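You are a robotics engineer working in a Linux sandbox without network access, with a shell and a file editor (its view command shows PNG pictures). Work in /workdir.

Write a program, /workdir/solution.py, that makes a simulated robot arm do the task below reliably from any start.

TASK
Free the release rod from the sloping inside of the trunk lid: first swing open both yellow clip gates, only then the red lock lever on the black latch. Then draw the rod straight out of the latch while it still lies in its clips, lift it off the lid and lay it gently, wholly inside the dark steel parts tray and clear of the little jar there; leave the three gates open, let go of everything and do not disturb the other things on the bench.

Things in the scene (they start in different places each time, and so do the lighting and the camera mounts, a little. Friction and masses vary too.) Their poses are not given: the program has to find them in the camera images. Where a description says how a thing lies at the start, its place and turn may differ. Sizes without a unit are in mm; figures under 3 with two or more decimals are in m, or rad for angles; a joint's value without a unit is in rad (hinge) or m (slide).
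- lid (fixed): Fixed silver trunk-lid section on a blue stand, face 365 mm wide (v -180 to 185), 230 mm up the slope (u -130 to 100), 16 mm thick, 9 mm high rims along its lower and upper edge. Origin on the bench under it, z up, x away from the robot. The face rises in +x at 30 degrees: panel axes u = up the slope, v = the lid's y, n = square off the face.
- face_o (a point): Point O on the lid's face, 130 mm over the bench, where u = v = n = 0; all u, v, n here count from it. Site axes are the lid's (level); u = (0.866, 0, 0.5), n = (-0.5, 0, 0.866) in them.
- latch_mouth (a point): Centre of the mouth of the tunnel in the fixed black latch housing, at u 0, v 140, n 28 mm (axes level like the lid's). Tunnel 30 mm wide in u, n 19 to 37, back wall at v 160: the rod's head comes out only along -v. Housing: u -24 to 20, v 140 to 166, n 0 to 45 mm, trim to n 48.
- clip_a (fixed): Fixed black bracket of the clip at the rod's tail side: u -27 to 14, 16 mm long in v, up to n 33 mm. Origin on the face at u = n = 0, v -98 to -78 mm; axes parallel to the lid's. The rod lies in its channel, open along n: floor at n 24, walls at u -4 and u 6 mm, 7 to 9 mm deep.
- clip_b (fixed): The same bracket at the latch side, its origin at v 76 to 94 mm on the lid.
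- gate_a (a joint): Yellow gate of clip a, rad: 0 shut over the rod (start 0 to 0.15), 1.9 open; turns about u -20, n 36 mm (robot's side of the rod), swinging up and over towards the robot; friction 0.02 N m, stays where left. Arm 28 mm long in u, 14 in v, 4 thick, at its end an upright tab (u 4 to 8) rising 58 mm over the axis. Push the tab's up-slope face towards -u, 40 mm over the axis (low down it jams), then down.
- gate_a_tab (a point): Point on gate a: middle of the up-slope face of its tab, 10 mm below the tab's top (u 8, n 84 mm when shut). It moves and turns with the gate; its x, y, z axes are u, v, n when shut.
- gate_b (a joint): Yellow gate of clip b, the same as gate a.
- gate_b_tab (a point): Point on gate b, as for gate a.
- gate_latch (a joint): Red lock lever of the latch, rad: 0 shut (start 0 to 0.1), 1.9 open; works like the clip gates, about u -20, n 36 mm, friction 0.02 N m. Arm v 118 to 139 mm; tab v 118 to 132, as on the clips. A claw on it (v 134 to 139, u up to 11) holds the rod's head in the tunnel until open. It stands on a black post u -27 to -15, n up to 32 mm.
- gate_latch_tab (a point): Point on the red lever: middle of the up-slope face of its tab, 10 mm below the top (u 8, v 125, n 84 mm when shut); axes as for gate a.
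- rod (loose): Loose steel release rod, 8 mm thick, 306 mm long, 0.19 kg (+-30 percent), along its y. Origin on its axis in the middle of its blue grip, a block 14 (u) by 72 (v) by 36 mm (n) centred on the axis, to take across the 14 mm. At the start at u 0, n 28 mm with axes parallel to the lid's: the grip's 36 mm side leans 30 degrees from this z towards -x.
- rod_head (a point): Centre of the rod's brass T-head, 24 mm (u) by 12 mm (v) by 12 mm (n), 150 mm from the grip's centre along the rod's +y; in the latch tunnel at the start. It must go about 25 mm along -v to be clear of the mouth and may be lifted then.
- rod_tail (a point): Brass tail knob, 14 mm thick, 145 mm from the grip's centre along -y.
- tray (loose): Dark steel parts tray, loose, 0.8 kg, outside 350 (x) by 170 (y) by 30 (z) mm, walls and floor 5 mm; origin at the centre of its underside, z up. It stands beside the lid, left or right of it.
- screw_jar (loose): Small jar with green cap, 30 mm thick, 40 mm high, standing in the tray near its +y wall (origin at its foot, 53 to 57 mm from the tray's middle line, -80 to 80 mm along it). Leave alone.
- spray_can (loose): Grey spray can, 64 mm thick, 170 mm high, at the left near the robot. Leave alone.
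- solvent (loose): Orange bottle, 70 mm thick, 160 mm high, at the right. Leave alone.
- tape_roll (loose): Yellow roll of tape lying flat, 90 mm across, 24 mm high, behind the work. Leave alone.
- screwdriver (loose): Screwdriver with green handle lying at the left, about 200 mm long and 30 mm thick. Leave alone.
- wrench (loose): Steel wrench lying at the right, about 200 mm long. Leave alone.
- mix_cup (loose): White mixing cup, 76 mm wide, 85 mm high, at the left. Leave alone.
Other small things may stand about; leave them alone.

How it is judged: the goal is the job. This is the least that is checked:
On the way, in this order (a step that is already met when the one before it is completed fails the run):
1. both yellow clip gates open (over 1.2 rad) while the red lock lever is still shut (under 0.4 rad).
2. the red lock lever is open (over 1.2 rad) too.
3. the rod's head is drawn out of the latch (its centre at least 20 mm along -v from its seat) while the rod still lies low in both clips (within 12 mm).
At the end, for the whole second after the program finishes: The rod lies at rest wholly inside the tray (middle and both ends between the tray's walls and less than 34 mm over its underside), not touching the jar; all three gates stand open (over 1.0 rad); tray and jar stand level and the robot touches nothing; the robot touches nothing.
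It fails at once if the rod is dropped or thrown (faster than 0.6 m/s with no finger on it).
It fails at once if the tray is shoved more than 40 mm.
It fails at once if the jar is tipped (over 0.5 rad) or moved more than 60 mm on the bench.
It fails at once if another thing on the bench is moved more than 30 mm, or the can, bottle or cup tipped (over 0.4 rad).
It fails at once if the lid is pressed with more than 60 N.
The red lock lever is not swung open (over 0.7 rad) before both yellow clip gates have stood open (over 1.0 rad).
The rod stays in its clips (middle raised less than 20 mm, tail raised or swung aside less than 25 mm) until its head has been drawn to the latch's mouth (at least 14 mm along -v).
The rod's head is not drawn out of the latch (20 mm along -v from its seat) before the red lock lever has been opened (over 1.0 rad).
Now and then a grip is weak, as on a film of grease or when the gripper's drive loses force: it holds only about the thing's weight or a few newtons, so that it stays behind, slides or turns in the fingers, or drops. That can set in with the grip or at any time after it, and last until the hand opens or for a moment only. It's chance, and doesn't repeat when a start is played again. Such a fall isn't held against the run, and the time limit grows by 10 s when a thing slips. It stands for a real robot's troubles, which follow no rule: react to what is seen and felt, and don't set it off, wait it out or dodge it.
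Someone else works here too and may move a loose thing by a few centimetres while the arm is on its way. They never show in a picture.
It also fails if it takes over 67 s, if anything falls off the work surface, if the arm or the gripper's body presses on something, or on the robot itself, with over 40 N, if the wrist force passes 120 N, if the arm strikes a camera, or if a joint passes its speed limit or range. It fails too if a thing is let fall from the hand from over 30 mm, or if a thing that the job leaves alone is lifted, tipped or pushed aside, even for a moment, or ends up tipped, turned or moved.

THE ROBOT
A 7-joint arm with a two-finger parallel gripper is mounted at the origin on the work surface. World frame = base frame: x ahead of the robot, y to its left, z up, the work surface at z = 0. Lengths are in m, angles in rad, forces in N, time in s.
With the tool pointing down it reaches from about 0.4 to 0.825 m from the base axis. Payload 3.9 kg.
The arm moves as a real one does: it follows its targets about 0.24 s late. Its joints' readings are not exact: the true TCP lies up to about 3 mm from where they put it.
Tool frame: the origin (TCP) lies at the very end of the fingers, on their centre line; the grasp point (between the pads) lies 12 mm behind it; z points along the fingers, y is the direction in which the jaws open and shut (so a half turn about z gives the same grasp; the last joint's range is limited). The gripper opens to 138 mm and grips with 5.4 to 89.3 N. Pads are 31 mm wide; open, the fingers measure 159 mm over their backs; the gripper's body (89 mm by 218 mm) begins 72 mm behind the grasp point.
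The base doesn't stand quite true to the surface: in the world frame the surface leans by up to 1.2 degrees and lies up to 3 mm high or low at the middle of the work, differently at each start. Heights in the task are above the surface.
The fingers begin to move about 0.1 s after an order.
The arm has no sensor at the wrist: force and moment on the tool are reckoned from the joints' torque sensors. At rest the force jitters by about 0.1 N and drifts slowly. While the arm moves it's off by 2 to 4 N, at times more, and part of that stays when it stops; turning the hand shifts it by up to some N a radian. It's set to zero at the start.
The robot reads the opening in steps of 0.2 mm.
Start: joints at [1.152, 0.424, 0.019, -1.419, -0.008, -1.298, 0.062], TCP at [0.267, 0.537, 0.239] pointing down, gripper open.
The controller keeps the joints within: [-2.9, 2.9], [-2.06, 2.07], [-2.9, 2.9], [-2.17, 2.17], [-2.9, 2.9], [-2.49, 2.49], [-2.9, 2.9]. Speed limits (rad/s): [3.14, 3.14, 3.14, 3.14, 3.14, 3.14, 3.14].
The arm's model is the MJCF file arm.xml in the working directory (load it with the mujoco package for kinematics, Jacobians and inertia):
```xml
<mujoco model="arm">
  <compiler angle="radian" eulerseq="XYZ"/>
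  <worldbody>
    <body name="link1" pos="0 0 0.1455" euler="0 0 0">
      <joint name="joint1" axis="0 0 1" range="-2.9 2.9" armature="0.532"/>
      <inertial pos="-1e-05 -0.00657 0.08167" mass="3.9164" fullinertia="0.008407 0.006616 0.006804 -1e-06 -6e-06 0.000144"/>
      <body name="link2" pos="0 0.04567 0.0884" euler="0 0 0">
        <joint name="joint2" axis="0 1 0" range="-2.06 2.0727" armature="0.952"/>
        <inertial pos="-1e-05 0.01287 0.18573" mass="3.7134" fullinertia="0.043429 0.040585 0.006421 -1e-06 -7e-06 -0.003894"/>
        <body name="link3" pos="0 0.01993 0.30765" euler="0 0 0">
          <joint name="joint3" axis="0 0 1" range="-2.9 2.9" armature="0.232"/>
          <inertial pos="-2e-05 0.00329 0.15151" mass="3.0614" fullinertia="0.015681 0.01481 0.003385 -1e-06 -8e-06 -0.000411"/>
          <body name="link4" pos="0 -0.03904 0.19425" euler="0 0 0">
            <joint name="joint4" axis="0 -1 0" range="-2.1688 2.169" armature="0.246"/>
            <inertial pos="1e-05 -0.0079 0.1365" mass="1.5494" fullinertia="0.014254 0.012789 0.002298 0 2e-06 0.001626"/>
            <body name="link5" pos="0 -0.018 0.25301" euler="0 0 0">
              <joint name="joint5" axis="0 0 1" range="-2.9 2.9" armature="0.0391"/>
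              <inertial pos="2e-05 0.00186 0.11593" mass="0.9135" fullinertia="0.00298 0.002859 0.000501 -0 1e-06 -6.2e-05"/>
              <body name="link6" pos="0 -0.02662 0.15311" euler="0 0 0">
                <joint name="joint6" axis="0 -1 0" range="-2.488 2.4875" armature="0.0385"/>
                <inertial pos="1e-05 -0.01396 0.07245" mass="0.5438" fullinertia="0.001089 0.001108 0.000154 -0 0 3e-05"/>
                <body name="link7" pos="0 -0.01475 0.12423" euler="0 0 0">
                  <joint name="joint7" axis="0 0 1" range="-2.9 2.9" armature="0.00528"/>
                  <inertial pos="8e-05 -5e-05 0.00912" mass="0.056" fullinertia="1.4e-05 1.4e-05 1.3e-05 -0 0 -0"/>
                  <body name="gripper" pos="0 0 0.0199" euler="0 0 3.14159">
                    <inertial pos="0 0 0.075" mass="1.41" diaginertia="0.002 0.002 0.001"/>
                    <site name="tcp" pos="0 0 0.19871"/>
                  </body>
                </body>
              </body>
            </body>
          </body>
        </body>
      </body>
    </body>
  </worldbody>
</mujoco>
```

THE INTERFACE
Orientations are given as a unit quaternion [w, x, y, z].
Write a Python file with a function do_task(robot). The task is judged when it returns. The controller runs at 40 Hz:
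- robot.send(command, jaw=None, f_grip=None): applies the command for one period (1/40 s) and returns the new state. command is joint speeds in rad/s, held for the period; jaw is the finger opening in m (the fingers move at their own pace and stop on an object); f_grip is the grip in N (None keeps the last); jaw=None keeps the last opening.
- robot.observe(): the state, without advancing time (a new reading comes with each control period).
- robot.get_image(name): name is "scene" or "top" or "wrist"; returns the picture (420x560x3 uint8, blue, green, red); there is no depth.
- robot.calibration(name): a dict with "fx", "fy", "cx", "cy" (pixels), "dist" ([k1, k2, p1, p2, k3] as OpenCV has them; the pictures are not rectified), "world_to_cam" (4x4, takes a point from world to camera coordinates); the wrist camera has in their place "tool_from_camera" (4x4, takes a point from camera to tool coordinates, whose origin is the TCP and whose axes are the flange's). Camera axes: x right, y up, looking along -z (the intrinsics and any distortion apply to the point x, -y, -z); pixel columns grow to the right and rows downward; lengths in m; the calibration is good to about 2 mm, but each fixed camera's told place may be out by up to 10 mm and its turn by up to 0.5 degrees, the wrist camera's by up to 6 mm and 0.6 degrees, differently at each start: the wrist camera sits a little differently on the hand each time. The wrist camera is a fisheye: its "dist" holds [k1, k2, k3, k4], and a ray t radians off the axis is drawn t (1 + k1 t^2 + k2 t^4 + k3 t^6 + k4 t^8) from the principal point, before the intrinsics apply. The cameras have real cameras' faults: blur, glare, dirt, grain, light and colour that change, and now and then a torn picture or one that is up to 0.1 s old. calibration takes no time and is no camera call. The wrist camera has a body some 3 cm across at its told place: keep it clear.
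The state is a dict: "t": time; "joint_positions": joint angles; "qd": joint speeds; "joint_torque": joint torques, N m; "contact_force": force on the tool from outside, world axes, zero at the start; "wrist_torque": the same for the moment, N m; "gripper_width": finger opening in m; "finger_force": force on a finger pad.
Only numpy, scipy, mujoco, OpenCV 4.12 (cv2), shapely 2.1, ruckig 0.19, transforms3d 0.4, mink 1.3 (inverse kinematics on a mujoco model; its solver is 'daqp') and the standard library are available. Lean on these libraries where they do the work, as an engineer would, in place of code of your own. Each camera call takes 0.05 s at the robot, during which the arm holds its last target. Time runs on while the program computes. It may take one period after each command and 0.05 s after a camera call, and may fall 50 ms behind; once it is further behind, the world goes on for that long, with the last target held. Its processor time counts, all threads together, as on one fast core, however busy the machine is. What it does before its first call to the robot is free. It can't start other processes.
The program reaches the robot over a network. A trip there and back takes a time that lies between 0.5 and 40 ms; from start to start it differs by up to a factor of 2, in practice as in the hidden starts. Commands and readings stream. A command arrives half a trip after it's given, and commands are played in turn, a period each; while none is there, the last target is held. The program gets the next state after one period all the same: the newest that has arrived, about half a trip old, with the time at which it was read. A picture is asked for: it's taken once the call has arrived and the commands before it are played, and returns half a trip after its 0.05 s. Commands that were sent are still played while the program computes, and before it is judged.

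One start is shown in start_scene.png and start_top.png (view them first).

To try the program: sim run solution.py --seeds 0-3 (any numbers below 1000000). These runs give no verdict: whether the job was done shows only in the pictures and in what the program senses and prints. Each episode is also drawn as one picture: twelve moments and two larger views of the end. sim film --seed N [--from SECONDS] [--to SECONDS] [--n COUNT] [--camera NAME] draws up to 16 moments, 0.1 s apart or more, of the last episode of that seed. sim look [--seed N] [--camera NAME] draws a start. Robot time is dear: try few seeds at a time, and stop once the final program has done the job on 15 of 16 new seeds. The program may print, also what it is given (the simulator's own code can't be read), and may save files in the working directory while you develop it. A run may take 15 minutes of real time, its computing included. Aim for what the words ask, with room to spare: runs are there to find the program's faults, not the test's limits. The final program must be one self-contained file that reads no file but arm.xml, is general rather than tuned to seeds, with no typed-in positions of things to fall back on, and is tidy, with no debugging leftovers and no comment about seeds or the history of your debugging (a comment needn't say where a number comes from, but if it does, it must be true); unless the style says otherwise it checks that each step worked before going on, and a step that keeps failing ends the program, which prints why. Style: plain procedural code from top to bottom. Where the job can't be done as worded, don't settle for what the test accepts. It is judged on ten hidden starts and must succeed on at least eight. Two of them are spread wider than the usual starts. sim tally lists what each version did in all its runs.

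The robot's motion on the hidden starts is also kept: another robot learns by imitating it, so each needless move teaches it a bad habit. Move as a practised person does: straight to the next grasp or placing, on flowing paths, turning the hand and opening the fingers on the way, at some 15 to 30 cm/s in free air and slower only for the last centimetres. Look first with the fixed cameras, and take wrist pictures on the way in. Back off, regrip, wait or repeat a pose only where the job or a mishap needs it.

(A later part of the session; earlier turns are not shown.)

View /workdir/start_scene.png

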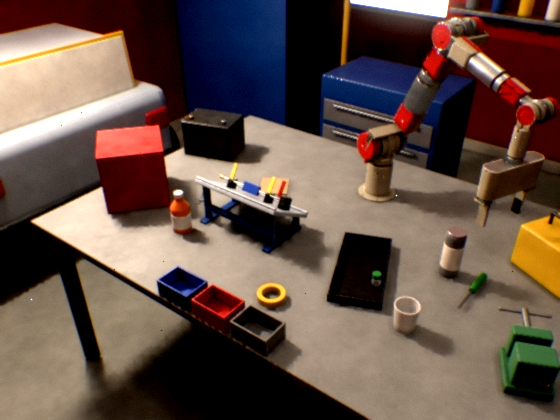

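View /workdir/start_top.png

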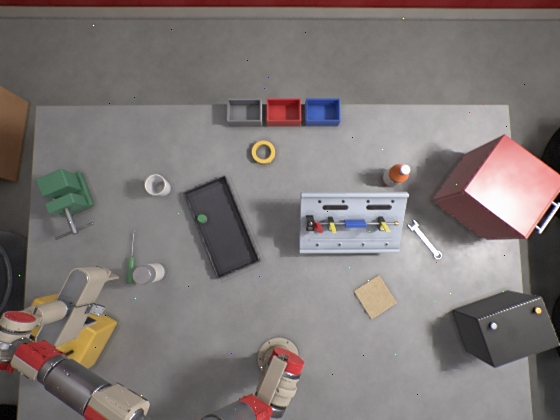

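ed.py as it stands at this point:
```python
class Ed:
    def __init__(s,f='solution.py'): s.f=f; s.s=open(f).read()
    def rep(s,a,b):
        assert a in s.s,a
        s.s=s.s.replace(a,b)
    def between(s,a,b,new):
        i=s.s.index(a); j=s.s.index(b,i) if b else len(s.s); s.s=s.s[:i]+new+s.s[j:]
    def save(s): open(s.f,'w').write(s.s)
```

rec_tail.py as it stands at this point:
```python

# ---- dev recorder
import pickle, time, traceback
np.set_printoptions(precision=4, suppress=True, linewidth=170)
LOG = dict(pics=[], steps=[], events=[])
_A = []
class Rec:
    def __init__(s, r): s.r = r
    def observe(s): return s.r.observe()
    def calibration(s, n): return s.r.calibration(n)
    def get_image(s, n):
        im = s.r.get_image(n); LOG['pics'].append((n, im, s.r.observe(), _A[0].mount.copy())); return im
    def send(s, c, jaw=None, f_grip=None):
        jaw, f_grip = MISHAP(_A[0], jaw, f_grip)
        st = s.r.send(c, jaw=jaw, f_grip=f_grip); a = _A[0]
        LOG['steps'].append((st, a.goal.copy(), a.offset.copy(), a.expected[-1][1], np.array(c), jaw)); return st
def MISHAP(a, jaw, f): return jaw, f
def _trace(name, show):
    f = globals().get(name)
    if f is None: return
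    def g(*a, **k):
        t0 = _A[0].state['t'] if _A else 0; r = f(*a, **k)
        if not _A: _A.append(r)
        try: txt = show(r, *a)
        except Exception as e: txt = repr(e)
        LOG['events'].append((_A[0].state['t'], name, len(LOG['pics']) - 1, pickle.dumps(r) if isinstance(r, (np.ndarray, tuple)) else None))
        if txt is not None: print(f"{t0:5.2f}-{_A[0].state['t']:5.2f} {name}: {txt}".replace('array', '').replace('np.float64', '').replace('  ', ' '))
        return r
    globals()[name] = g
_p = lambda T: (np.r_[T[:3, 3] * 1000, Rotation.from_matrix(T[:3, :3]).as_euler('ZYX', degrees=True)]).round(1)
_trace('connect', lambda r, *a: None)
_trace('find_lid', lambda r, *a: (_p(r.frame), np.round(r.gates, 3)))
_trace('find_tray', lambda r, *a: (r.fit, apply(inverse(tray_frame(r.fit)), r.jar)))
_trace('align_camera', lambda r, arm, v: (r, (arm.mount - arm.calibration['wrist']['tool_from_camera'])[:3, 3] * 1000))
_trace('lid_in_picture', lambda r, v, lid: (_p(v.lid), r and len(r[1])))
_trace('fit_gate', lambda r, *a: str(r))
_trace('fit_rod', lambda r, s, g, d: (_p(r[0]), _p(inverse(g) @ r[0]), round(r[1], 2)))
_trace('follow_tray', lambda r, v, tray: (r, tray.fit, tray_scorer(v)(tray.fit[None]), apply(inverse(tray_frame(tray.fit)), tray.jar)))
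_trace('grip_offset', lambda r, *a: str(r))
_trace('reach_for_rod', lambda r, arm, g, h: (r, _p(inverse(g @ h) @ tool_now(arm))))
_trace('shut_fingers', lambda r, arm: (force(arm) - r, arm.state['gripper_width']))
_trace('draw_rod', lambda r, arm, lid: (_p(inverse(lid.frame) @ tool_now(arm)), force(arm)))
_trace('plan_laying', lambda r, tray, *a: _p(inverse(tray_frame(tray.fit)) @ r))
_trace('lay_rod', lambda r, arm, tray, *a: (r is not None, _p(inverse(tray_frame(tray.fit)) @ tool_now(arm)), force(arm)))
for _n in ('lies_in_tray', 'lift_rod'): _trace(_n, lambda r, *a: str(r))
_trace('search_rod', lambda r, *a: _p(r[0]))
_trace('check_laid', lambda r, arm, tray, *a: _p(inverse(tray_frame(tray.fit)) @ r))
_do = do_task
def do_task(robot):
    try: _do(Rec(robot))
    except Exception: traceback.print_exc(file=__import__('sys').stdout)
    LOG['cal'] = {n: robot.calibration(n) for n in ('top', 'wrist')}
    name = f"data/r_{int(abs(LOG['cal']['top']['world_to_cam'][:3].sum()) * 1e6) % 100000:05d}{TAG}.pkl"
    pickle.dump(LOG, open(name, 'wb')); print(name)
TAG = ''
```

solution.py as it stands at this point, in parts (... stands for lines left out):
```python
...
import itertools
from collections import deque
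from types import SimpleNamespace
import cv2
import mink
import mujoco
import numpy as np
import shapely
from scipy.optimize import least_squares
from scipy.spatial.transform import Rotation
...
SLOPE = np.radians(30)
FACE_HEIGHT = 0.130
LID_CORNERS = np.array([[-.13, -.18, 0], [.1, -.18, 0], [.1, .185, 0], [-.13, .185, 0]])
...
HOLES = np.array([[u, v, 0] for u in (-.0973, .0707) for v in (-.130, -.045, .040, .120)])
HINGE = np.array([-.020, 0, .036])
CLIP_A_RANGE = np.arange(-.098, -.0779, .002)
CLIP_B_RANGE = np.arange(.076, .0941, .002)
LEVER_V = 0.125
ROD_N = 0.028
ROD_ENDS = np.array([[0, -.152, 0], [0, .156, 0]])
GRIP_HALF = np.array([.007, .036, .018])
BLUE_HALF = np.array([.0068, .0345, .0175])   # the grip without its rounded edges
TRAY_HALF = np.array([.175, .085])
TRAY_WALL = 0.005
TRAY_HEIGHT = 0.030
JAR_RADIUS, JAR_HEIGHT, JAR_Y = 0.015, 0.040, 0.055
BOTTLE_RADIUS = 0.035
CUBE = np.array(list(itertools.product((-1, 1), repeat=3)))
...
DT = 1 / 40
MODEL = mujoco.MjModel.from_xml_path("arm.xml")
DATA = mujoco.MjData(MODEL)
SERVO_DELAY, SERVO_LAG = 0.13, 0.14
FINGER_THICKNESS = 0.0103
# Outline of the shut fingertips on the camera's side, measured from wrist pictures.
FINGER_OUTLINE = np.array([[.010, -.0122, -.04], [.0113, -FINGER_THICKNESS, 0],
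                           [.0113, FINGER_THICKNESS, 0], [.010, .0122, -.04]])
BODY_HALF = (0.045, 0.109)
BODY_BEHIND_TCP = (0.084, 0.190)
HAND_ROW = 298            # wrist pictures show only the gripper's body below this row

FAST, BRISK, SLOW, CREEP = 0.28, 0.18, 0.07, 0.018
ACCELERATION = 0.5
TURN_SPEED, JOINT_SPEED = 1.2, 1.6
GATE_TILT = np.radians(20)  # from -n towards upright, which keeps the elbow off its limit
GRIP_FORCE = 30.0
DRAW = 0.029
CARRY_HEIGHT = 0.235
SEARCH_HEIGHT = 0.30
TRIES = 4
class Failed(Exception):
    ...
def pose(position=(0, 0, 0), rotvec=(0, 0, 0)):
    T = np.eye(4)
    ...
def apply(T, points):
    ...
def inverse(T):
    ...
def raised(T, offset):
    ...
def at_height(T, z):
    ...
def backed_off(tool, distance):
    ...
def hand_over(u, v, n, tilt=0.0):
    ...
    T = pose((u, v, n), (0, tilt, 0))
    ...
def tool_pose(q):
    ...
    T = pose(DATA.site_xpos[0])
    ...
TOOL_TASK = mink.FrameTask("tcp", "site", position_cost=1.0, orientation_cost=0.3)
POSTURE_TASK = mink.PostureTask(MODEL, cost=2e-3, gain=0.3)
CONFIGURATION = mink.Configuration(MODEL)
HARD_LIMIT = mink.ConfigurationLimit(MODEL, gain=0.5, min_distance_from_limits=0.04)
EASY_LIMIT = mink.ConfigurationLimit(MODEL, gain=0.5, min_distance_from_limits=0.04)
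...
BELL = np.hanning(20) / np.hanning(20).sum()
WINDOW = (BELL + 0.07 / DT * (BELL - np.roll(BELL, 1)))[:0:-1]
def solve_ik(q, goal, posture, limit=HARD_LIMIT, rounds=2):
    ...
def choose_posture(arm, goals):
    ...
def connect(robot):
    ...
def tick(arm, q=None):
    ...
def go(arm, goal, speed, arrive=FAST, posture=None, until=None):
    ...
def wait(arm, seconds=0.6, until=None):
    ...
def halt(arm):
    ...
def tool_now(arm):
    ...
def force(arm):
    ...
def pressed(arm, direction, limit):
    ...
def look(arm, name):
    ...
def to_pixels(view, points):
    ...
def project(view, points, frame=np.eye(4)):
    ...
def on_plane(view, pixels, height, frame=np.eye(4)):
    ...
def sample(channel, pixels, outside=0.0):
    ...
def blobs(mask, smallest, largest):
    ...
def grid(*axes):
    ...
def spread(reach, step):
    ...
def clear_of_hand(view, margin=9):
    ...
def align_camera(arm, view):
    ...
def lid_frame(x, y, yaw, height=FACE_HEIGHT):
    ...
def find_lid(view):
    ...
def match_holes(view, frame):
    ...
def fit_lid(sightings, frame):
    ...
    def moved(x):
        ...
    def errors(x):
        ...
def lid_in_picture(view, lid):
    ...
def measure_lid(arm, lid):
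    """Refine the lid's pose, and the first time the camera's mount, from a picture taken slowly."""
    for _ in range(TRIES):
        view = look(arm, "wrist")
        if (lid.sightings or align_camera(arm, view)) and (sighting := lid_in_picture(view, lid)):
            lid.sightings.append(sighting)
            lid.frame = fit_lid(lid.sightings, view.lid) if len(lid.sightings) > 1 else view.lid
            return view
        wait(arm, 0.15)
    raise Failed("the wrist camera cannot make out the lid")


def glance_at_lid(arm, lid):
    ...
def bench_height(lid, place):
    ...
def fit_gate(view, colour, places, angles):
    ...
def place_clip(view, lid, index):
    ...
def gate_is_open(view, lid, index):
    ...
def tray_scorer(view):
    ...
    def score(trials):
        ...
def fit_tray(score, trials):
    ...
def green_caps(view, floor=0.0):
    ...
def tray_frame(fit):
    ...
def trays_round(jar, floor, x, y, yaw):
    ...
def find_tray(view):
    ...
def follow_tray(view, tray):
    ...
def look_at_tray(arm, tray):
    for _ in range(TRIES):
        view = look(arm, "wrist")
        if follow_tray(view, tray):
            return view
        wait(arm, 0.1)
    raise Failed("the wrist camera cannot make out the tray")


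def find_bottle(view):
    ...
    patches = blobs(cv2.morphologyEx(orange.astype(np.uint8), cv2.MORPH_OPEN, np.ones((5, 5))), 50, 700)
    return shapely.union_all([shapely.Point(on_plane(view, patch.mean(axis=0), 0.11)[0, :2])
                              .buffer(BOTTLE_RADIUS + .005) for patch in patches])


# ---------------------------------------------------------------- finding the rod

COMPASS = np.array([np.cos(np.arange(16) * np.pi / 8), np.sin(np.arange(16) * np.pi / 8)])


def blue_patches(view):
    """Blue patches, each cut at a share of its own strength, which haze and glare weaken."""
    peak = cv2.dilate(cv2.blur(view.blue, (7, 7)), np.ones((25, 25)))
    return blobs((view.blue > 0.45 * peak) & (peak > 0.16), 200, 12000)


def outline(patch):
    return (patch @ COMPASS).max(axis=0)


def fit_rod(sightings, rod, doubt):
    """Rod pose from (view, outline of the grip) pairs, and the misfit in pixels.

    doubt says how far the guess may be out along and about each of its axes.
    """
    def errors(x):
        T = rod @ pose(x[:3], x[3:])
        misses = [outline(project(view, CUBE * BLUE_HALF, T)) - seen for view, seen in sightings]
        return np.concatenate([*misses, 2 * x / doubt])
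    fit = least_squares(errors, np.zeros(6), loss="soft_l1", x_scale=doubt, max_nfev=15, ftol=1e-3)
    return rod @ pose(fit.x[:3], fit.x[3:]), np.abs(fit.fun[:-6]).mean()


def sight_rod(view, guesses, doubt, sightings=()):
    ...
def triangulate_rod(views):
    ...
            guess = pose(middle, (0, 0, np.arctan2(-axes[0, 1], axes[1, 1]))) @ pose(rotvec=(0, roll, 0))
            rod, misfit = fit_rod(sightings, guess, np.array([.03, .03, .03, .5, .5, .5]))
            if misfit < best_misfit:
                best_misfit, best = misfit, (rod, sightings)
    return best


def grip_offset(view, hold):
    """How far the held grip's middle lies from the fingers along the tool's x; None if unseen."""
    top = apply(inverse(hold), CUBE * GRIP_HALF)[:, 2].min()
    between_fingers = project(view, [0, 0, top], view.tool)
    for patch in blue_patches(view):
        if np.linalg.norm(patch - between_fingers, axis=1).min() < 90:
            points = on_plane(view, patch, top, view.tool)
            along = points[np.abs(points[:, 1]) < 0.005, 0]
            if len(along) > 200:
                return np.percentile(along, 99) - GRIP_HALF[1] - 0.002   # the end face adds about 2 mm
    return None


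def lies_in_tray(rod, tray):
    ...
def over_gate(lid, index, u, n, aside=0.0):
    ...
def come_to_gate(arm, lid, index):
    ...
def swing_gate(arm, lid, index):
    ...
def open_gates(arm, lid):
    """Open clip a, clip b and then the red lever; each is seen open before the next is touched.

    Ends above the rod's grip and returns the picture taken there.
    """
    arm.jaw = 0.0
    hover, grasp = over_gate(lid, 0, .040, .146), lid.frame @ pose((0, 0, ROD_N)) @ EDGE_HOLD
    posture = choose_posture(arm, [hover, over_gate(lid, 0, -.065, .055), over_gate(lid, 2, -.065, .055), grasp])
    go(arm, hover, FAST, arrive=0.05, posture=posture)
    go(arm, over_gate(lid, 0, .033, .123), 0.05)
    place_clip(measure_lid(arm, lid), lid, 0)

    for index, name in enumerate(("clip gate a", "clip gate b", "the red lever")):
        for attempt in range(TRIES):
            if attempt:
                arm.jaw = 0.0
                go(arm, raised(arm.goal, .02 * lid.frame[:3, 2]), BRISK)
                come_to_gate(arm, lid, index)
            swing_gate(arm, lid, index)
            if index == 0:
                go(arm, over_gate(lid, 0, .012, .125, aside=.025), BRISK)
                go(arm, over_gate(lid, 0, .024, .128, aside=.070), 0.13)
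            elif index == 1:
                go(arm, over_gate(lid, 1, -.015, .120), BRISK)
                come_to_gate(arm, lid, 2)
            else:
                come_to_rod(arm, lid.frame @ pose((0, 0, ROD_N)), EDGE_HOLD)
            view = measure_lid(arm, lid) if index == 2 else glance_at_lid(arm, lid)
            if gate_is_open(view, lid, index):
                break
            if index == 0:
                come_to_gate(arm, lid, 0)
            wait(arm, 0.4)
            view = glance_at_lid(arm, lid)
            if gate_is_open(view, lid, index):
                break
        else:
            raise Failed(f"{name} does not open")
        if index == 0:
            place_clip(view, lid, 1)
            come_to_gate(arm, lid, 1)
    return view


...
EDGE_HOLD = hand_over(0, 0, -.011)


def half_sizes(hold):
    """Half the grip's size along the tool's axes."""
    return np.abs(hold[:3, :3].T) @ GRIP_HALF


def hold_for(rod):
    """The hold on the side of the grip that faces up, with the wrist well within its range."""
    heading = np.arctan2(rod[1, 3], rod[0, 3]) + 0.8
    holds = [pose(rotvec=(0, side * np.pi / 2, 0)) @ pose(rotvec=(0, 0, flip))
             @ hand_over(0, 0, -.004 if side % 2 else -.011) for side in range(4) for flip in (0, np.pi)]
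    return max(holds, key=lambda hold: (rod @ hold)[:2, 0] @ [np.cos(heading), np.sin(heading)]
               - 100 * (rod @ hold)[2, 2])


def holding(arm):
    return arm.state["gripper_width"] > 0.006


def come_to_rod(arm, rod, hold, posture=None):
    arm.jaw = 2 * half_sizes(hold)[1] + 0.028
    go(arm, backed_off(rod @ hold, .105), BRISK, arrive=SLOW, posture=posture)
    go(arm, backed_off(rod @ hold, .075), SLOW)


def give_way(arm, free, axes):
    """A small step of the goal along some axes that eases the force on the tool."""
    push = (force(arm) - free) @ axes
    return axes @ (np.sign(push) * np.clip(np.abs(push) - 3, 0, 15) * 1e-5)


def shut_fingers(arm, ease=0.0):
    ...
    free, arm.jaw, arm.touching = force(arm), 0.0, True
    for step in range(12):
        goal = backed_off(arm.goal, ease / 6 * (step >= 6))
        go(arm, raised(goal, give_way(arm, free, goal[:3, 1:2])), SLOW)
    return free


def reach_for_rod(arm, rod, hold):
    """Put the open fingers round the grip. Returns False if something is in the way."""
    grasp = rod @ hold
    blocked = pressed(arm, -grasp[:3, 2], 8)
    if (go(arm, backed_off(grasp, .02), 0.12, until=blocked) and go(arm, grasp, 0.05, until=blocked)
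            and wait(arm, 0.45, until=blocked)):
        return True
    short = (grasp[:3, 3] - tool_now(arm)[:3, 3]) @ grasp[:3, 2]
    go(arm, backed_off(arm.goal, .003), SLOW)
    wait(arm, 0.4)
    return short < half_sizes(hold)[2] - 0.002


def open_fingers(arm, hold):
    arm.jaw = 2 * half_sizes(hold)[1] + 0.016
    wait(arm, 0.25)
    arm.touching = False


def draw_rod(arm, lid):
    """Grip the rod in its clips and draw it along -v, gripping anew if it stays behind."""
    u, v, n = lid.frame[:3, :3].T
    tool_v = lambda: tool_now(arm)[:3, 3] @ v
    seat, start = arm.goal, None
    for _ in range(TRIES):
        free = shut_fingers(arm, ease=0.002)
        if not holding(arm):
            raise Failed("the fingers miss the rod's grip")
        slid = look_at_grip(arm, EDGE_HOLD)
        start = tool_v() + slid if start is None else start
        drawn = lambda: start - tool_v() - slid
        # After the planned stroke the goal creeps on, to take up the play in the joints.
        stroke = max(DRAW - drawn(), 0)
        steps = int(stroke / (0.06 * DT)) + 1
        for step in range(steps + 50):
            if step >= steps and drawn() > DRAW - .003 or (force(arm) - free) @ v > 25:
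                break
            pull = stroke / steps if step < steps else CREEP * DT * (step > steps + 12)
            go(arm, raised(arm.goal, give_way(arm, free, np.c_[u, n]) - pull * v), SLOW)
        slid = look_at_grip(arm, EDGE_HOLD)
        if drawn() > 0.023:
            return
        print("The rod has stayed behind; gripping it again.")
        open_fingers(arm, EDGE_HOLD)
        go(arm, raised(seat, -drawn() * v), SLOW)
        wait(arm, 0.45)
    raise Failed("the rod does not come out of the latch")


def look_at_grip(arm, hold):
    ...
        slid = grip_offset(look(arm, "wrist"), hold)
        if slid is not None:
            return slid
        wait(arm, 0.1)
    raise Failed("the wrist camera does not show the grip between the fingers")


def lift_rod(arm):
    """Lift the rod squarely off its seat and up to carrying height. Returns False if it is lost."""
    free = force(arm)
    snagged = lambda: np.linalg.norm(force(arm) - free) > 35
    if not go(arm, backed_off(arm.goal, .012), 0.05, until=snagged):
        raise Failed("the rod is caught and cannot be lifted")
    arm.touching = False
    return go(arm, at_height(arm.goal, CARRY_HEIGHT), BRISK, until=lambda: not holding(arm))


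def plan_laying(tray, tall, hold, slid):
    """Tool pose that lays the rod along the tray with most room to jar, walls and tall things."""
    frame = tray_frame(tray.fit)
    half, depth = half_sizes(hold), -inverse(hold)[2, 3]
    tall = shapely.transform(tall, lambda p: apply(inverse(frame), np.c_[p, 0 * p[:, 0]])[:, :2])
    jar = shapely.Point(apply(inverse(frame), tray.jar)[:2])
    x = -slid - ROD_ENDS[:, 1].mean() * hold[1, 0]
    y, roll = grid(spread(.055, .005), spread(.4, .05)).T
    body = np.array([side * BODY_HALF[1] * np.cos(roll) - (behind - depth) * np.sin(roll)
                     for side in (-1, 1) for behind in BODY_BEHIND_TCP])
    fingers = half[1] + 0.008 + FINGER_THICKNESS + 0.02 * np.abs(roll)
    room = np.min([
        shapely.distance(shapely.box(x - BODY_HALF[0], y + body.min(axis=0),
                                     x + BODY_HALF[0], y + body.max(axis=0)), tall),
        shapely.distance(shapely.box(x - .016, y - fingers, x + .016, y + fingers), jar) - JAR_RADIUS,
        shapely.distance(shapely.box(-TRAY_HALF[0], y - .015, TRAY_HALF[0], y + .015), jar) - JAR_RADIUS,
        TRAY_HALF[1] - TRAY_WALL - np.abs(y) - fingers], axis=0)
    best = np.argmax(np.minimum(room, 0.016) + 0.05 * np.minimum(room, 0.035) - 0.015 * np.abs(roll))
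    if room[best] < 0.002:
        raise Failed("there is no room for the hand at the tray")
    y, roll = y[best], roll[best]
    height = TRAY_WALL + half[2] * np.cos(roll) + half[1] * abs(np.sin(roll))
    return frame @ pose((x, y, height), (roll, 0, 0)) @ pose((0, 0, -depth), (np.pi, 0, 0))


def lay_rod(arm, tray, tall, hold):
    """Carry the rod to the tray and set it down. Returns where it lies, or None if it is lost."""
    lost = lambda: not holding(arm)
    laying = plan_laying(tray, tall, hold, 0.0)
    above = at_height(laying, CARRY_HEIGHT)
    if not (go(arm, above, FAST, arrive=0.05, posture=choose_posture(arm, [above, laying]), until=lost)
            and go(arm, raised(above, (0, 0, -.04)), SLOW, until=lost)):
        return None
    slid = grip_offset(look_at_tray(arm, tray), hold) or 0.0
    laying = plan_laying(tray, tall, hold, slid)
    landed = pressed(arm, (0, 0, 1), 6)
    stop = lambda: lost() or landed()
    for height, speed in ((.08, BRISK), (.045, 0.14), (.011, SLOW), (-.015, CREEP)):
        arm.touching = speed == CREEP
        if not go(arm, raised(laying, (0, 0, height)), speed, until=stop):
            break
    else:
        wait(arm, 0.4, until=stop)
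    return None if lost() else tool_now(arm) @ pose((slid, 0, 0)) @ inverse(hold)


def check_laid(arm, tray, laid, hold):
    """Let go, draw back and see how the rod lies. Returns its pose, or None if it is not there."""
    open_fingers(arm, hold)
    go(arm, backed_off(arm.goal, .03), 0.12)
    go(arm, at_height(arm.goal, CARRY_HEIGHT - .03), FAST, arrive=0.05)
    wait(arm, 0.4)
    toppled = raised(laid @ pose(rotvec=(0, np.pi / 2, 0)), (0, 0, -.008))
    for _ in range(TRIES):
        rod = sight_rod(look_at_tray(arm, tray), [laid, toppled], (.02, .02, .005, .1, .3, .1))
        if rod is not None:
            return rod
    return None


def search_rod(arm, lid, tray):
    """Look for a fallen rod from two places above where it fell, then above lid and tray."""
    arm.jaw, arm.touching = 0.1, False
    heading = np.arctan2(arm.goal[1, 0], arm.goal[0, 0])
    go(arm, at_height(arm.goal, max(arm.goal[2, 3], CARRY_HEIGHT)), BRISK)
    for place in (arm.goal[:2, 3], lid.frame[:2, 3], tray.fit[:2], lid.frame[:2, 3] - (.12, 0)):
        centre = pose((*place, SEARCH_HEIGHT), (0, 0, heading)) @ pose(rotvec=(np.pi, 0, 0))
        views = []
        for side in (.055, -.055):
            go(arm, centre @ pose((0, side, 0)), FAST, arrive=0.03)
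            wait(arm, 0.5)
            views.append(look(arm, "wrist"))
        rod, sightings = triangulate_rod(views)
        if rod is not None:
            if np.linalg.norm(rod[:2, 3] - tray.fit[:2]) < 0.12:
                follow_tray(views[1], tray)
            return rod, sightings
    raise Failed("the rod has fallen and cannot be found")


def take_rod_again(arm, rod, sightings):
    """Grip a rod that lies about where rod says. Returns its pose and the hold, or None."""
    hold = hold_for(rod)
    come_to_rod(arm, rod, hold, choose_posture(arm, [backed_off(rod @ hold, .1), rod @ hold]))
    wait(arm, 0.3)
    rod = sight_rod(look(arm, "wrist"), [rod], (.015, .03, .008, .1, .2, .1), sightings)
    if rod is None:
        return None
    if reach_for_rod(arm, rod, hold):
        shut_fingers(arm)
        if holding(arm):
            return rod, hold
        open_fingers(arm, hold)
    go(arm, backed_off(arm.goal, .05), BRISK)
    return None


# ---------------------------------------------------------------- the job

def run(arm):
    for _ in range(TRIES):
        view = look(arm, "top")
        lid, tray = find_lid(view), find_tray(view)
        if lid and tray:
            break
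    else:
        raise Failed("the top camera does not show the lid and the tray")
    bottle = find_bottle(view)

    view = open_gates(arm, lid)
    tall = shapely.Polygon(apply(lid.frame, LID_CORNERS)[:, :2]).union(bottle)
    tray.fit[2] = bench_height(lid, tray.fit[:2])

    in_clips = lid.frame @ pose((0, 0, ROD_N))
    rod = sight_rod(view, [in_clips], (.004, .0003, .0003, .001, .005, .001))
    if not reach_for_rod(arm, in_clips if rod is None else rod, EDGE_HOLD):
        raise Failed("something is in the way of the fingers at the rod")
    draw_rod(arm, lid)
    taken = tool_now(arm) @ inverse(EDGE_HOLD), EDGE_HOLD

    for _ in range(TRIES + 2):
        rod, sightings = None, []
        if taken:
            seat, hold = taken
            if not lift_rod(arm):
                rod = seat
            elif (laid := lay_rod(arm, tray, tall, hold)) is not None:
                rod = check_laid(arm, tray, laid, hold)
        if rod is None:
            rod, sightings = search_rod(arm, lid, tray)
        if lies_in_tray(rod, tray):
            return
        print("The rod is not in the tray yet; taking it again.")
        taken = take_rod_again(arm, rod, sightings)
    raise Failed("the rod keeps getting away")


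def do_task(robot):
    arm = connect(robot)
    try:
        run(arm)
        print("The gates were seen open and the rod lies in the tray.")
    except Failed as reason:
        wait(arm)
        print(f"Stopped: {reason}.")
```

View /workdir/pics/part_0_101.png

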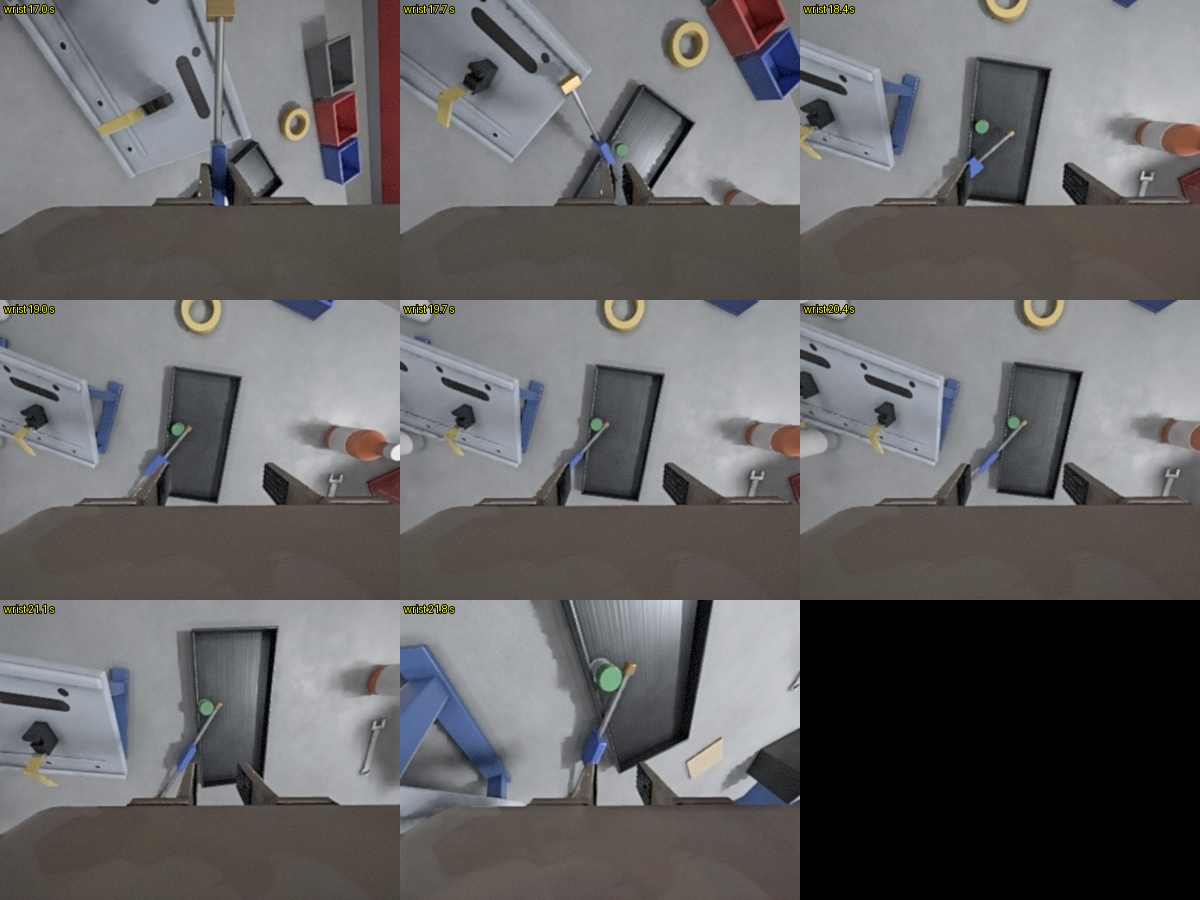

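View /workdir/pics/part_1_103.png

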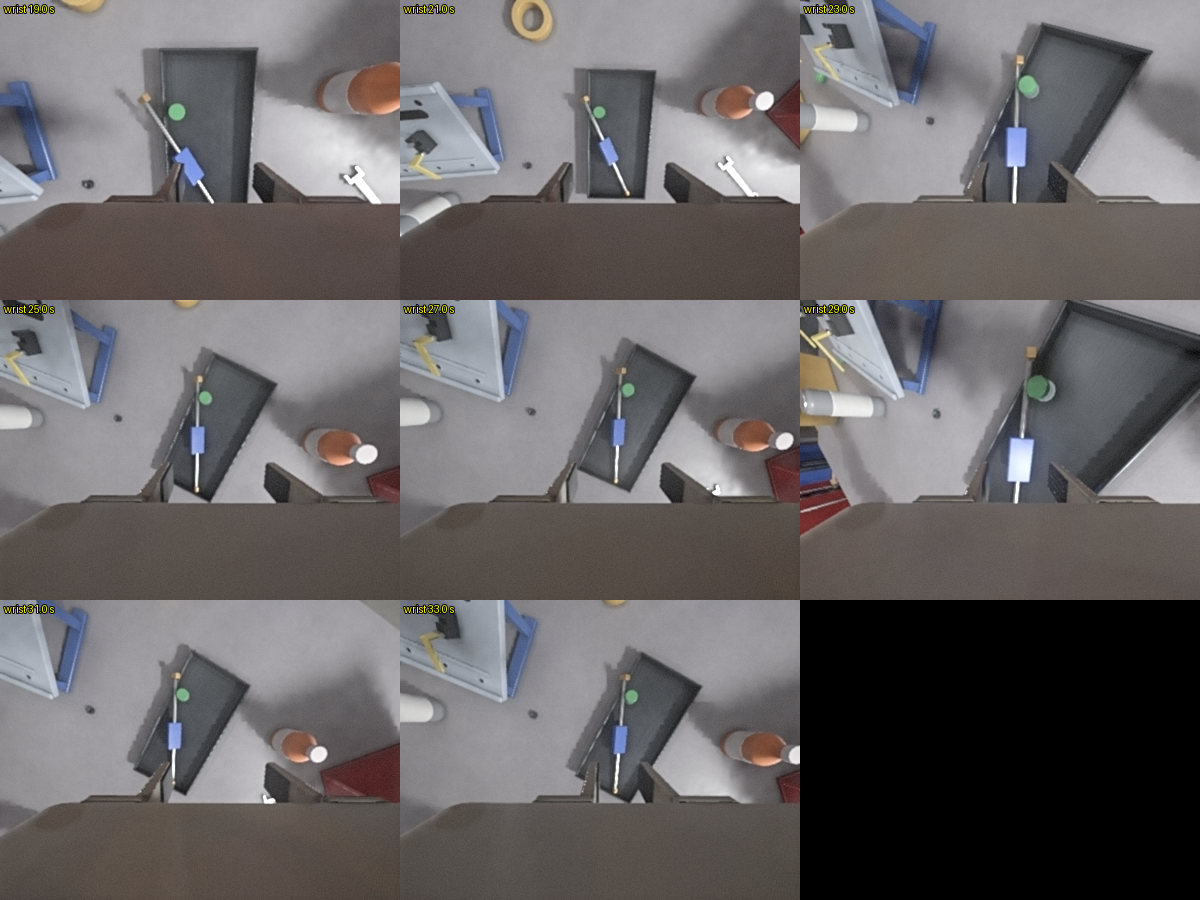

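```bash
cd /workdir; rm -f data/r_56724m.pkl; python - <<'E'
from ed import Ed
e=Ed(); rep,between=e.rep,e.between
between("def fit_rod","def grip_offset",'''def whole_blue_patches(view):
    """The blue patches that neither the hand nor the picture's edge cuts short."""
    clear = cv2.erode(clear_of_hand(view, margin=1), np.ones((5, 5), np.uint8), borderValue=0)
    return [patch for patch in blue_patches(view) if clear[patch[:, 1], patch[:, 0]].mean() > 0.98]


def fit_rod(sightings, guess, doubt, rolls):
    """Fit the grip to (view, outline) pairs, starting from each of some rolls about the rod.

    doubt says how far the guess may be out along and about each of its axes. Returns the
    pose without the roll, the grip's width across that pose's x, and the misfit in pixels.
    """
    def unrolled(x):
        return guess @ pose(x[:3], (x[3], 0, x[5]))

    def errors(x, roll):
        T = unrolled(x) @ pose(rotvec=(0, roll + x[4], 0))
        misses = [outline(project(view, CUBE * BLUE_HALF, T)) - seen for view, seen in sightings]
        return np.concatenate([*misses, 2 * x / doubt])

    fits = [least_squares(errors, np.zeros(6), args=(roll,), loss="soft_l1", x_scale=doubt,
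                          max_nfev=12, ftol=1e-3) for roll in rolls]
    fit, roll = min(zip(fits, rolls), key=lambda pair: pair[0].cost)
    width = 2 * GRIP_HALF @ np.abs([np.cos(roll + fit.x[4]), 0, np.sin(roll + fit.x[4])])
    return SimpleNamespace(pose=unrolled(fit.x), width=width, misfit=np.abs(fit.fun[:-6]).mean())


def sight_rod(view, guess, doubt, rolls=ANY_ROLL):
    """The rod, if the picture shows its grip about where the guess has it."""
    expected = project(view, CUBE * BLUE_HALF, guess)
    distance = lambda patch: np.linalg.norm(patch.mean(axis=0) - expected.mean(axis=0))
    patch = min(blue_patches(view), key=distance, default=None)
    if patch is None or distance(patch) > 0.7 * np.ptp(expected, axis=0).max():
        return None
    rod = fit_rod([(view, outline(patch))], guess, np.array(doubt), rolls)
    return rod if rod.misfit < 3.5 else None


def on_lid(lid, point):
    inside = apply(inverse(lid.frame), point)
    return np.all(inside > LID_CORNERS[0] - (0, 0, .01)) and np.all(inside[:2] < LID_CORNERS[2, :2])


def triangulate_rod(views, lid):
    """The rod from two wrist pictures, with its pose's z square to what it has come to lie on."""
    rods = []
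    for patches in itertools.product(*map(whole_blue_patches, views)):
        rays = [np.linspace(*(on_plane(view, patch.mean(axis=0), z)[0] for z in (-.005, .22)), 100)
                for view, patch in zip(views, patches)]
        gaps = np.linalg.norm(rays[0] - rays[1], axis=1)
        support = pose(rays[0][gaps.argmin()])
        if on_lid(lid, support[:3, 3]):
            support[:3, :3] = lid.frame[:3, :3]
        variances, axes = np.linalg.eigh(np.cov(on_plane(views[0], patches[0][::3], 0, support)[:, :2].T))
        if gaps.min() < 0.012 and 0.05 < np.sqrt(12 * variances[1]) < 0.09:
            guess = support @ pose(rotvec=(0, 0, np.arctan2(-axes[0, 1], axes[1, 1])))
            sightings = [(view, outline(patch)) for view, patch in zip(views, patches)]
            rods.append(fit_rod(sightings, guess, np.array([.02, .02, .02, .12, .5, .3]), ANY_ROLL))
    return min((rod for rod in rods if rod.misfit < 2.5), key=lambda rod: rod.misfit, default=None)


''')
rep("COMPASS = np.array(","ANY_ROLL = np.radians([0, 45, 90, 135])\nCOMPASS = np.array(")
between("def hold_for","def holding","")
between("def come_to_rod","def give_way",'''def come_to_rod(arm, grasp, width, until=None):
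    arm.jaw = width + 0.026
    return (go(arm, backed_off(grasp, .105), BRISK, arrive=SLOW, until=until)
            and go(arm, backed_off(grasp, .075), SLOW, until=until))


''')
rep("come_to_rod(arm, lid.frame @ pose((0, 0, ROD_N)), EDGE_HOLD)","come_to_rod(arm, lid.frame @ pose((0, 0, ROD_N)) @ EDGE_HOLD, 2 * GRIP_HALF[0])")
between("def reach_for_rod","def open_fingers",'''def reach_for_rod(arm, grasp, last_speed):
    """Put the open fingers round the grip. Returns by how much something stopped them short."""
    blocked = pressed(arm, -grasp[:3, 2], 8)
    if (go(arm, backed_off(grasp, .022), 0.12, until=blocked) and go(arm, grasp, last_speed, until=blocked)
            and wait(arm, 0.45, until=blocked)):
        return 0.0
    go(arm, backed_off(arm.goal, .002), SLOW)
    wait(arm, 0.5)
    return (grasp[:3, 3] - arm.goal[:3, 3]) @ grasp[:3, 2]


''')
rep('''def open_fingers(arm, hold):
    arm.jaw = 2 * half_sizes(hold)[1] + 0.016''','''def open_fingers(arm):
    arm.jaw = arm.state["gripper_width"] + 0.016''')
rep("open_fingers(arm, EDGE_HOLD)","open_fingers(arm)")
between("def lift_rod",None,'''def lift_rod(arm):
    """Lift the rod squarely off its seat and up to carrying height. Returns False if it is lost."""
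    free = force(arm)
    snagged = lambda: np.linalg.norm(force(arm) - free) > 35
    clear = go(arm, backed_off(arm.goal, .012), 0.05, until=snagged)
    arm.touching = False
    clear = clear and go(arm, at_height(arm.goal, CARRY_HEIGHT), BRISK, until=lambda: snagged() or not holding(arm))
    if holding(arm) and not clear:
        raise Failed("the rod is caught and cannot be lifted")
    return clear


def body_room(tall, frame, x, y, roll):
    """Room between tall things and the gripper's body, over (x, y) of a frame and rolled about its x."""
    tall = shapely.transform(tall, lambda p: apply(inverse(frame), np.c_[p, np.full(len(p), frame[2, 3])])[:, :2])
    sides = np.array([y + side * BODY_HALF[1] * np.cos(roll) - behind * np.sin(roll)
                      for side in (-1, 1) for behind in BODY_ABOVE_ROD])
    return shapely.distance(shapely.box(x - BODY_HALF[0], sides.min(axis=0), x + BODY_HALF[0], sides.max(axis=0)), tall)


def plan_laying(tray, tall, hold, slid):
    """Tool pose that lays the rod along the tray with most room to jar, walls and tall things."""
    frame = tray_frame(tray.fit)
    half, depth = half_sizes(hold), -inverse(hold)[2, 3]
    jar = shapely.Point(apply(inverse(frame), tray.jar)[:2])
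    x = -slid - ROD_ENDS[:, 1].mean() * hold[1, 0]
    y, roll = grid(spread(.055, .005), spread(.4, .05)).T
    fingers = half[1] + 0.008 + FINGER_THICKNESS + 0.02 * np.abs(roll)
    room = np.min([
        body_room(tall, frame, x, y, roll),
        shapely.distance(shapely.box(x - .016, y - fingers, x + .016, y + fingers), jar) - JAR_RADIUS,
        shapely.distance(shapely.box(-TRAY_HALF[0], y - .015, TRAY_HALF[0], y + .015), jar) - JAR_RADIUS,
        TRAY_HALF[1] - TRAY_WALL - np.abs(y) - fingers], axis=0)
    best = np.argmax(np.minimum(room, 0.016) + 0.05 * np.minimum(room, 0.035) - 0.015 * np.abs(roll))
    y, roll = y[best], roll[best]
    height = TRAY_WALL + max(half[2] * np.cos(roll) + half[1] * abs(np.sin(roll)), -depth)
    return frame @ pose((x, y, height), (roll, 0, 0)) @ pose((0, 0, -depth), (np.pi, 0, 0))


def lower_rod(arm, laying):
    """Lower the rod until the tray's floor is felt, or something else, or the rod is lost."""
    blocked, landed = pressed(arm, (0, 0, 1), 14), pressed(arm, (0, 0, 1), 6)
    for height, speed, felt in ((.08, BRISK, blocked), (.045, 0.14, blocked), (.012, SLOW, blocked)):
        if not go(arm, raised(laying, (0, 0, height)), speed, until=lambda: felt() or not holding(arm)):
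            return
    arm.touching = True
    if go(arm, raised(laying, (0, 0, -.018)), CREEP, until=lambda: landed() or not holding(arm)):
        wait(arm, 0.4, until=landed)


def lay_rod(arm, tray, tall, hold):
    """Carry the rod to the tray and set it down. Returns where it lies, or None if it is lost."""
    lost = lambda: not holding(arm)
    laying = plan_laying(tray, tall, hold, 0.0)
    posture = choose_posture(arm, [at_height(laying, CARRY_HEIGHT), laying])
    for _ in range(TRIES):
        if not (go(arm, at_height(laying, CARRY_HEIGHT), FAST, arrive=0.05, posture=posture, until=lost)
                and go(arm, at_height(laying, CARRY_HEIGHT - .04), SLOW, until=lost)):
            return None
        slid = grip_offset(look_at_tray(arm, tray), hold) or 0.0
        laying = plan_laying(tray, tall, hold, slid)
        lower_rod(arm, laying)
        if lost():
            return None
        if tool_now(arm)[2, 3] < laying[2, 3] + 0.025:
            return tray_frame(tray.fit) @ pose(apply(inverse(tray_frame(tray.fit)) @ tool_now(arm), (slid, 0, 0))
                                               * (1, 1, 0) + (0, 0, .02), (0, 0, -np.pi / 2))
        print("Something is in the way over the tray; looking again.")
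        arm.touching = False
        go(arm, at_height(arm.goal, CARRY_HEIGHT - .04), BRISK)
    raise Failed("the rod cannot be lowered into the tray")


def leave_rod(arm, tray, laid):
    """Let go, draw back and see how the rod lies. Returns None if it is not where it was laid."""
    open_fingers(arm)
    go(arm, backed_off(arm.goal, .03), 0.12)
    go(arm, at_height(arm.goal, CARRY_HEIGHT - .03), FAST, arrive=0.05)
    wait(arm, 0.4)
    for _ in range(TRIES):
        rod = sight_rod(look_at_tray(arm, tray), laid, (.02, .02, .008, .05, .5, .1))
        if rod:
            return rod
    return None


def search_rod(arm, lid, tray):
    """Look for a fallen rod from two places above where it fell, then round lid and tray."""
    fell = tool_now(arm)[:2, 3]
    arm.jaw, arm.touching = 0.138, False
    heading = np.arctan2(arm.goal[1, 0], arm.goal[0, 0])
    go(arm, at_height(arm.goal, max(arm.goal[2, 3], CARRY_HEIGHT)), BRISK)
    for place in (fell, (lid.frame[:2, 3] + tray.fit[:2]) / 2, lid.frame[:2, 3] - (.08, 0), tray.fit[:2]):
        views = []
        for side in (.08, -.08):
            vantage = pose((*place, SEARCH_HEIGHT), (0, 0, heading)) @ pose((-.06, side, 0), (np.pi, 0, 0))
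            reach = np.linalg.norm(vantage[:2, 3])
            vantage[:2, 3] *= np.clip(reach, .38, .75) / reach
            go(arm, vantage, FAST, arrive=0.03, posture=choose_posture(arm, [vantage]) if not views else None)
            wait(arm, 0.5)
            views.append(look(arm, "wrist"))
        rod = triangulate_rod(views, lid)
        if rod:
            if np.linalg.norm(rod.pose[:2, 3] - tray.fit[:2]) < 0.12:
                follow_tray(views[1], tray)
            return rod
    raise Failed("the rod has fallen and cannot be found")


def plan_regrip(rod, lid, tall):
    """The turn of the hand over a loose rod: wrist well in range, body leaning clear of tall things."""
    heading = np.arctan2(rod[1, 3], rod[0, 3]) + 0.8
    turn = pose(rotvec=(0, 0, 0 if rod[:2, 1] @ [np.cos(heading), np.sin(heading)] > 0 else np.pi))
    if on_lid(lid, rod[:3, 3]):
        return turn
    rolls = spread(.5, .05)
    room = body_room(tall, rod @ turn @ pose(rotvec=(0, 0, np.pi / 2)), 0, 0, rolls)
    best = np.argmax(np.minimum(room, 0.015) - 0.01 * np.abs(rolls))
    if room[best] <= 0:
        raise Failed("the rod has fallen where the hand has no room to take it")
    return turn @ pose(rotvec=(0, rolls[best], 0))


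def take_rod_again(arm, rod, lid, tall, sure):
    """Grip a rod that lies about as rod says. Returns the hold, or None.

    Unless sure of the place, it gives up if the wrist camera does not see the rod there.
    """
    turn = plan_regrip(rod.pose, lid, tall)
    grasp = rod.pose @ turn @ EDGE_HOLD
    arm.jaw = rod.width + 0.026
    if np.linalg.norm(arm.goal[:3, 3] - backed_off(grasp, .105)[:3, 3]) > 0.06:
        above = at_height(backed_off(grasp, .105), CARRY_HEIGHT + .02)
        go(arm, above, FAST, arrive=BRISK, posture=choose_posture(arm, [above, grasp]))
    if come_to_rod(arm, grasp, rod.width, until=pressed(arm, (0, 0, 1), 12)):
        wait(arm, 0.3)
        seen = sight_rod(look(arm, "wrist"), rod.pose, (.02, .03, .006, .03, .5, .1))
        if seen or sure:
            rod = seen or rod
            arm.jaw = rod.width + 0.022
            short = reach_for_rod(arm, rod.pose @ turn @ EDGE_HOLD, 0.03)
            if short < 0.02:
                shut_fingers(arm)
                if holding(arm):
                    flat = arm.state["gripper_width"] > GRIP_HALF[0] + GRIP_HALF[2]
                    return pose(rotvec=(0, flat * np.pi / 2, 0)) @ backed_off(EDGE_HOLD, short)
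                open_fingers(arm)
    go(arm, backed_off(arm.goal, .04), BRISK)
    return None


# ---------------------------------------------------------------- the job

def run(arm):
    # Look from above.
    for _ in range(TRIES):
        view = look(arm, "top")
        lid, tray = find_lid(view), find_tray(view)
        if lid and tray:
            break
    else:
        raise Failed("the top camera does not show the lid and the tray")
    bottle = find_bottle(view)

    view = open_gates(arm, lid)
    tall = shapely.Polygon(apply(lid.frame, LID_CORNERS)[:, :2]).union(bottle)
    tray.fit[2] = bench_height(lid, tray.fit[:2])

    # Draw the rod out of the latch.
    in_clips = lid.frame @ pose((0, 0, ROD_N))
    rod = sight_rod(view, in_clips, (.004, .0003, .0003, .001, .005, .001), rolls=[0])
    if reach_for_rod(arm, (rod.pose if rod else in_clips) @ EDGE_HOLD, 0.05) > 0.012:
        raise Failed("something is in the way of the fingers at the rod")
    draw_rod(arm, lid)

    # Lay it in the tray, taking it again if it slips away or does not lie well.
    hold = EDGE_HOLD
    for _ in range(TRIES):
        rod, sure = None, True
        if hold is not None:
            seat = tool_now(arm) @ inverse(EDGE_HOLD)
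            laid = lay_rod(arm, tray, tall, hold) if lift_rod(arm) else None
            if laid is not None:
                rod = leave_rod(arm, tray, laid)
            elif np.linalg.norm((tool_now(arm) - seat)[:3, 3]) < 0.08:
                rod, sure = SimpleNamespace(pose=seat, width=2 * half_sizes(hold)[1]), False
        rod = rod or search_rod(arm, lid, tray)
        if sure and lies_in_tray(rod.pose, tray):
            return
        print("The rod is not in the tray yet; taking it again.")
        hold = take_rod_again(arm, rod, lid, tall, sure)
    raise Failed("the rod keeps getting away")


def do_task(robot):
    arm = connect(robot)
    try:
        run(arm)
        print("The gates were seen open and the rod lies in the tray.")
    except Failed as reason:
        wait(arm)
        print(f"Stopped: {reason}.")
''')
rep("BODY_BEHIND_TCP = (0.084, 0.190)","BODY_ABOVE_ROD = (0.072, 0.180)")
rep('''            return tray_frame(tray.fit) @ pose(apply(inverse(tray_frame(tray.fit)) @ tool_now(arm), (slid, 0, 0))
                                               * (1, 1, 0) + (0, 0, .02), (0, 0, -np.pi / 2))
''','''            middle = apply(tool_now(arm) @ pose((slid, 0, 0)) @ inverse(hold), (0, 0, 0))
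            return pose(middle, (0, 0, tray.fit[3] - np.pi / 2))
''')
rep('''    for height, speed, felt in ((.08, BRISK, blocked), (.045, 0.14, blocked), (.012, SLOW, blocked)):
        if not go(arm, raised(laying, (0, 0, height)), speed, until=lambda: felt() or not holding(arm)):''','''    for height, speed in ((.08, BRISK), (.045, 0.14), (.012, SLOW)):
        if not go(arm, raised(laying, (0, 0, height)), speed, until=lambda: blocked() or not holding(arm)):''')
rep("max(half[2] * np.cos(roll) + half[1] * abs(np.sin(roll)), -depth)","max(half[2] * np.cos(roll) + half[1] * abs(np.sin(roll)), depth)")
rep("half, depth = half_sizes(hold), -inverse(hold)[2, 3]","half, depth = half_sizes(hold), -inverse(hold)[2, 3]   # depth: the fingertips below the rod's axis")
rep("for _ in range(TRIES):\n        rod, sure = None","for _ in range(TRIES + 1):\n        rod, sure = None")
e.save()
r=Ed('rec_tail.py')
r.rep("if isinstance(r, (np.ndarray, tuple)) else None","if isinstance(r, np.ndarray) or name in ('fit_rod', 'search_rod') else None")
r.rep("_trace('fit_rod', lambda r, s, g, d: (_p(r[0]), _p(inverse(g) @ r[0]), round(r[1], 2)))","_trace('fit_rod', lambda r, s, g, *a: (_p(r.pose), _p(inverse(g) @ r.pose), round(r.width, 3), round(r.misfit, 2)))")
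r.rep("lambda r, arm, g, h: (r, _p(inverse(g @ h) @ tool_now(arm)))","lambda r, arm, g, h: (r, _p(inverse(g) @ tool_now(arm)))")
r.rep("_trace('search_rod', lambda r, *a: _p(r[0]))","_trace('search_rod', lambda r, *a: (_p(r.pose), r.width, r.misfit))\n_trace('take_rod_again', lambda r, *a: 'None' if r is None else _p(r))")
r.rep("_trace('check_laid', lambda r, arm, tray, *a: _p(inverse(tray_frame(tray.fit)) @ r))","_trace('leave_rod', lambda r, arm, tray, *a: r and (_p(inverse(tray_frame(tray.fit)) @ r.pose), round(r.width, 3)))")
r.save()
E
python - <<'E'
import solution as S, numpy as np
print(S.inverse(S.EDGE_HOLD)[2,3], -S.inverse(S.EDGE_HOLD)[2,3])
E
```

```text
-0.011 0.011
```

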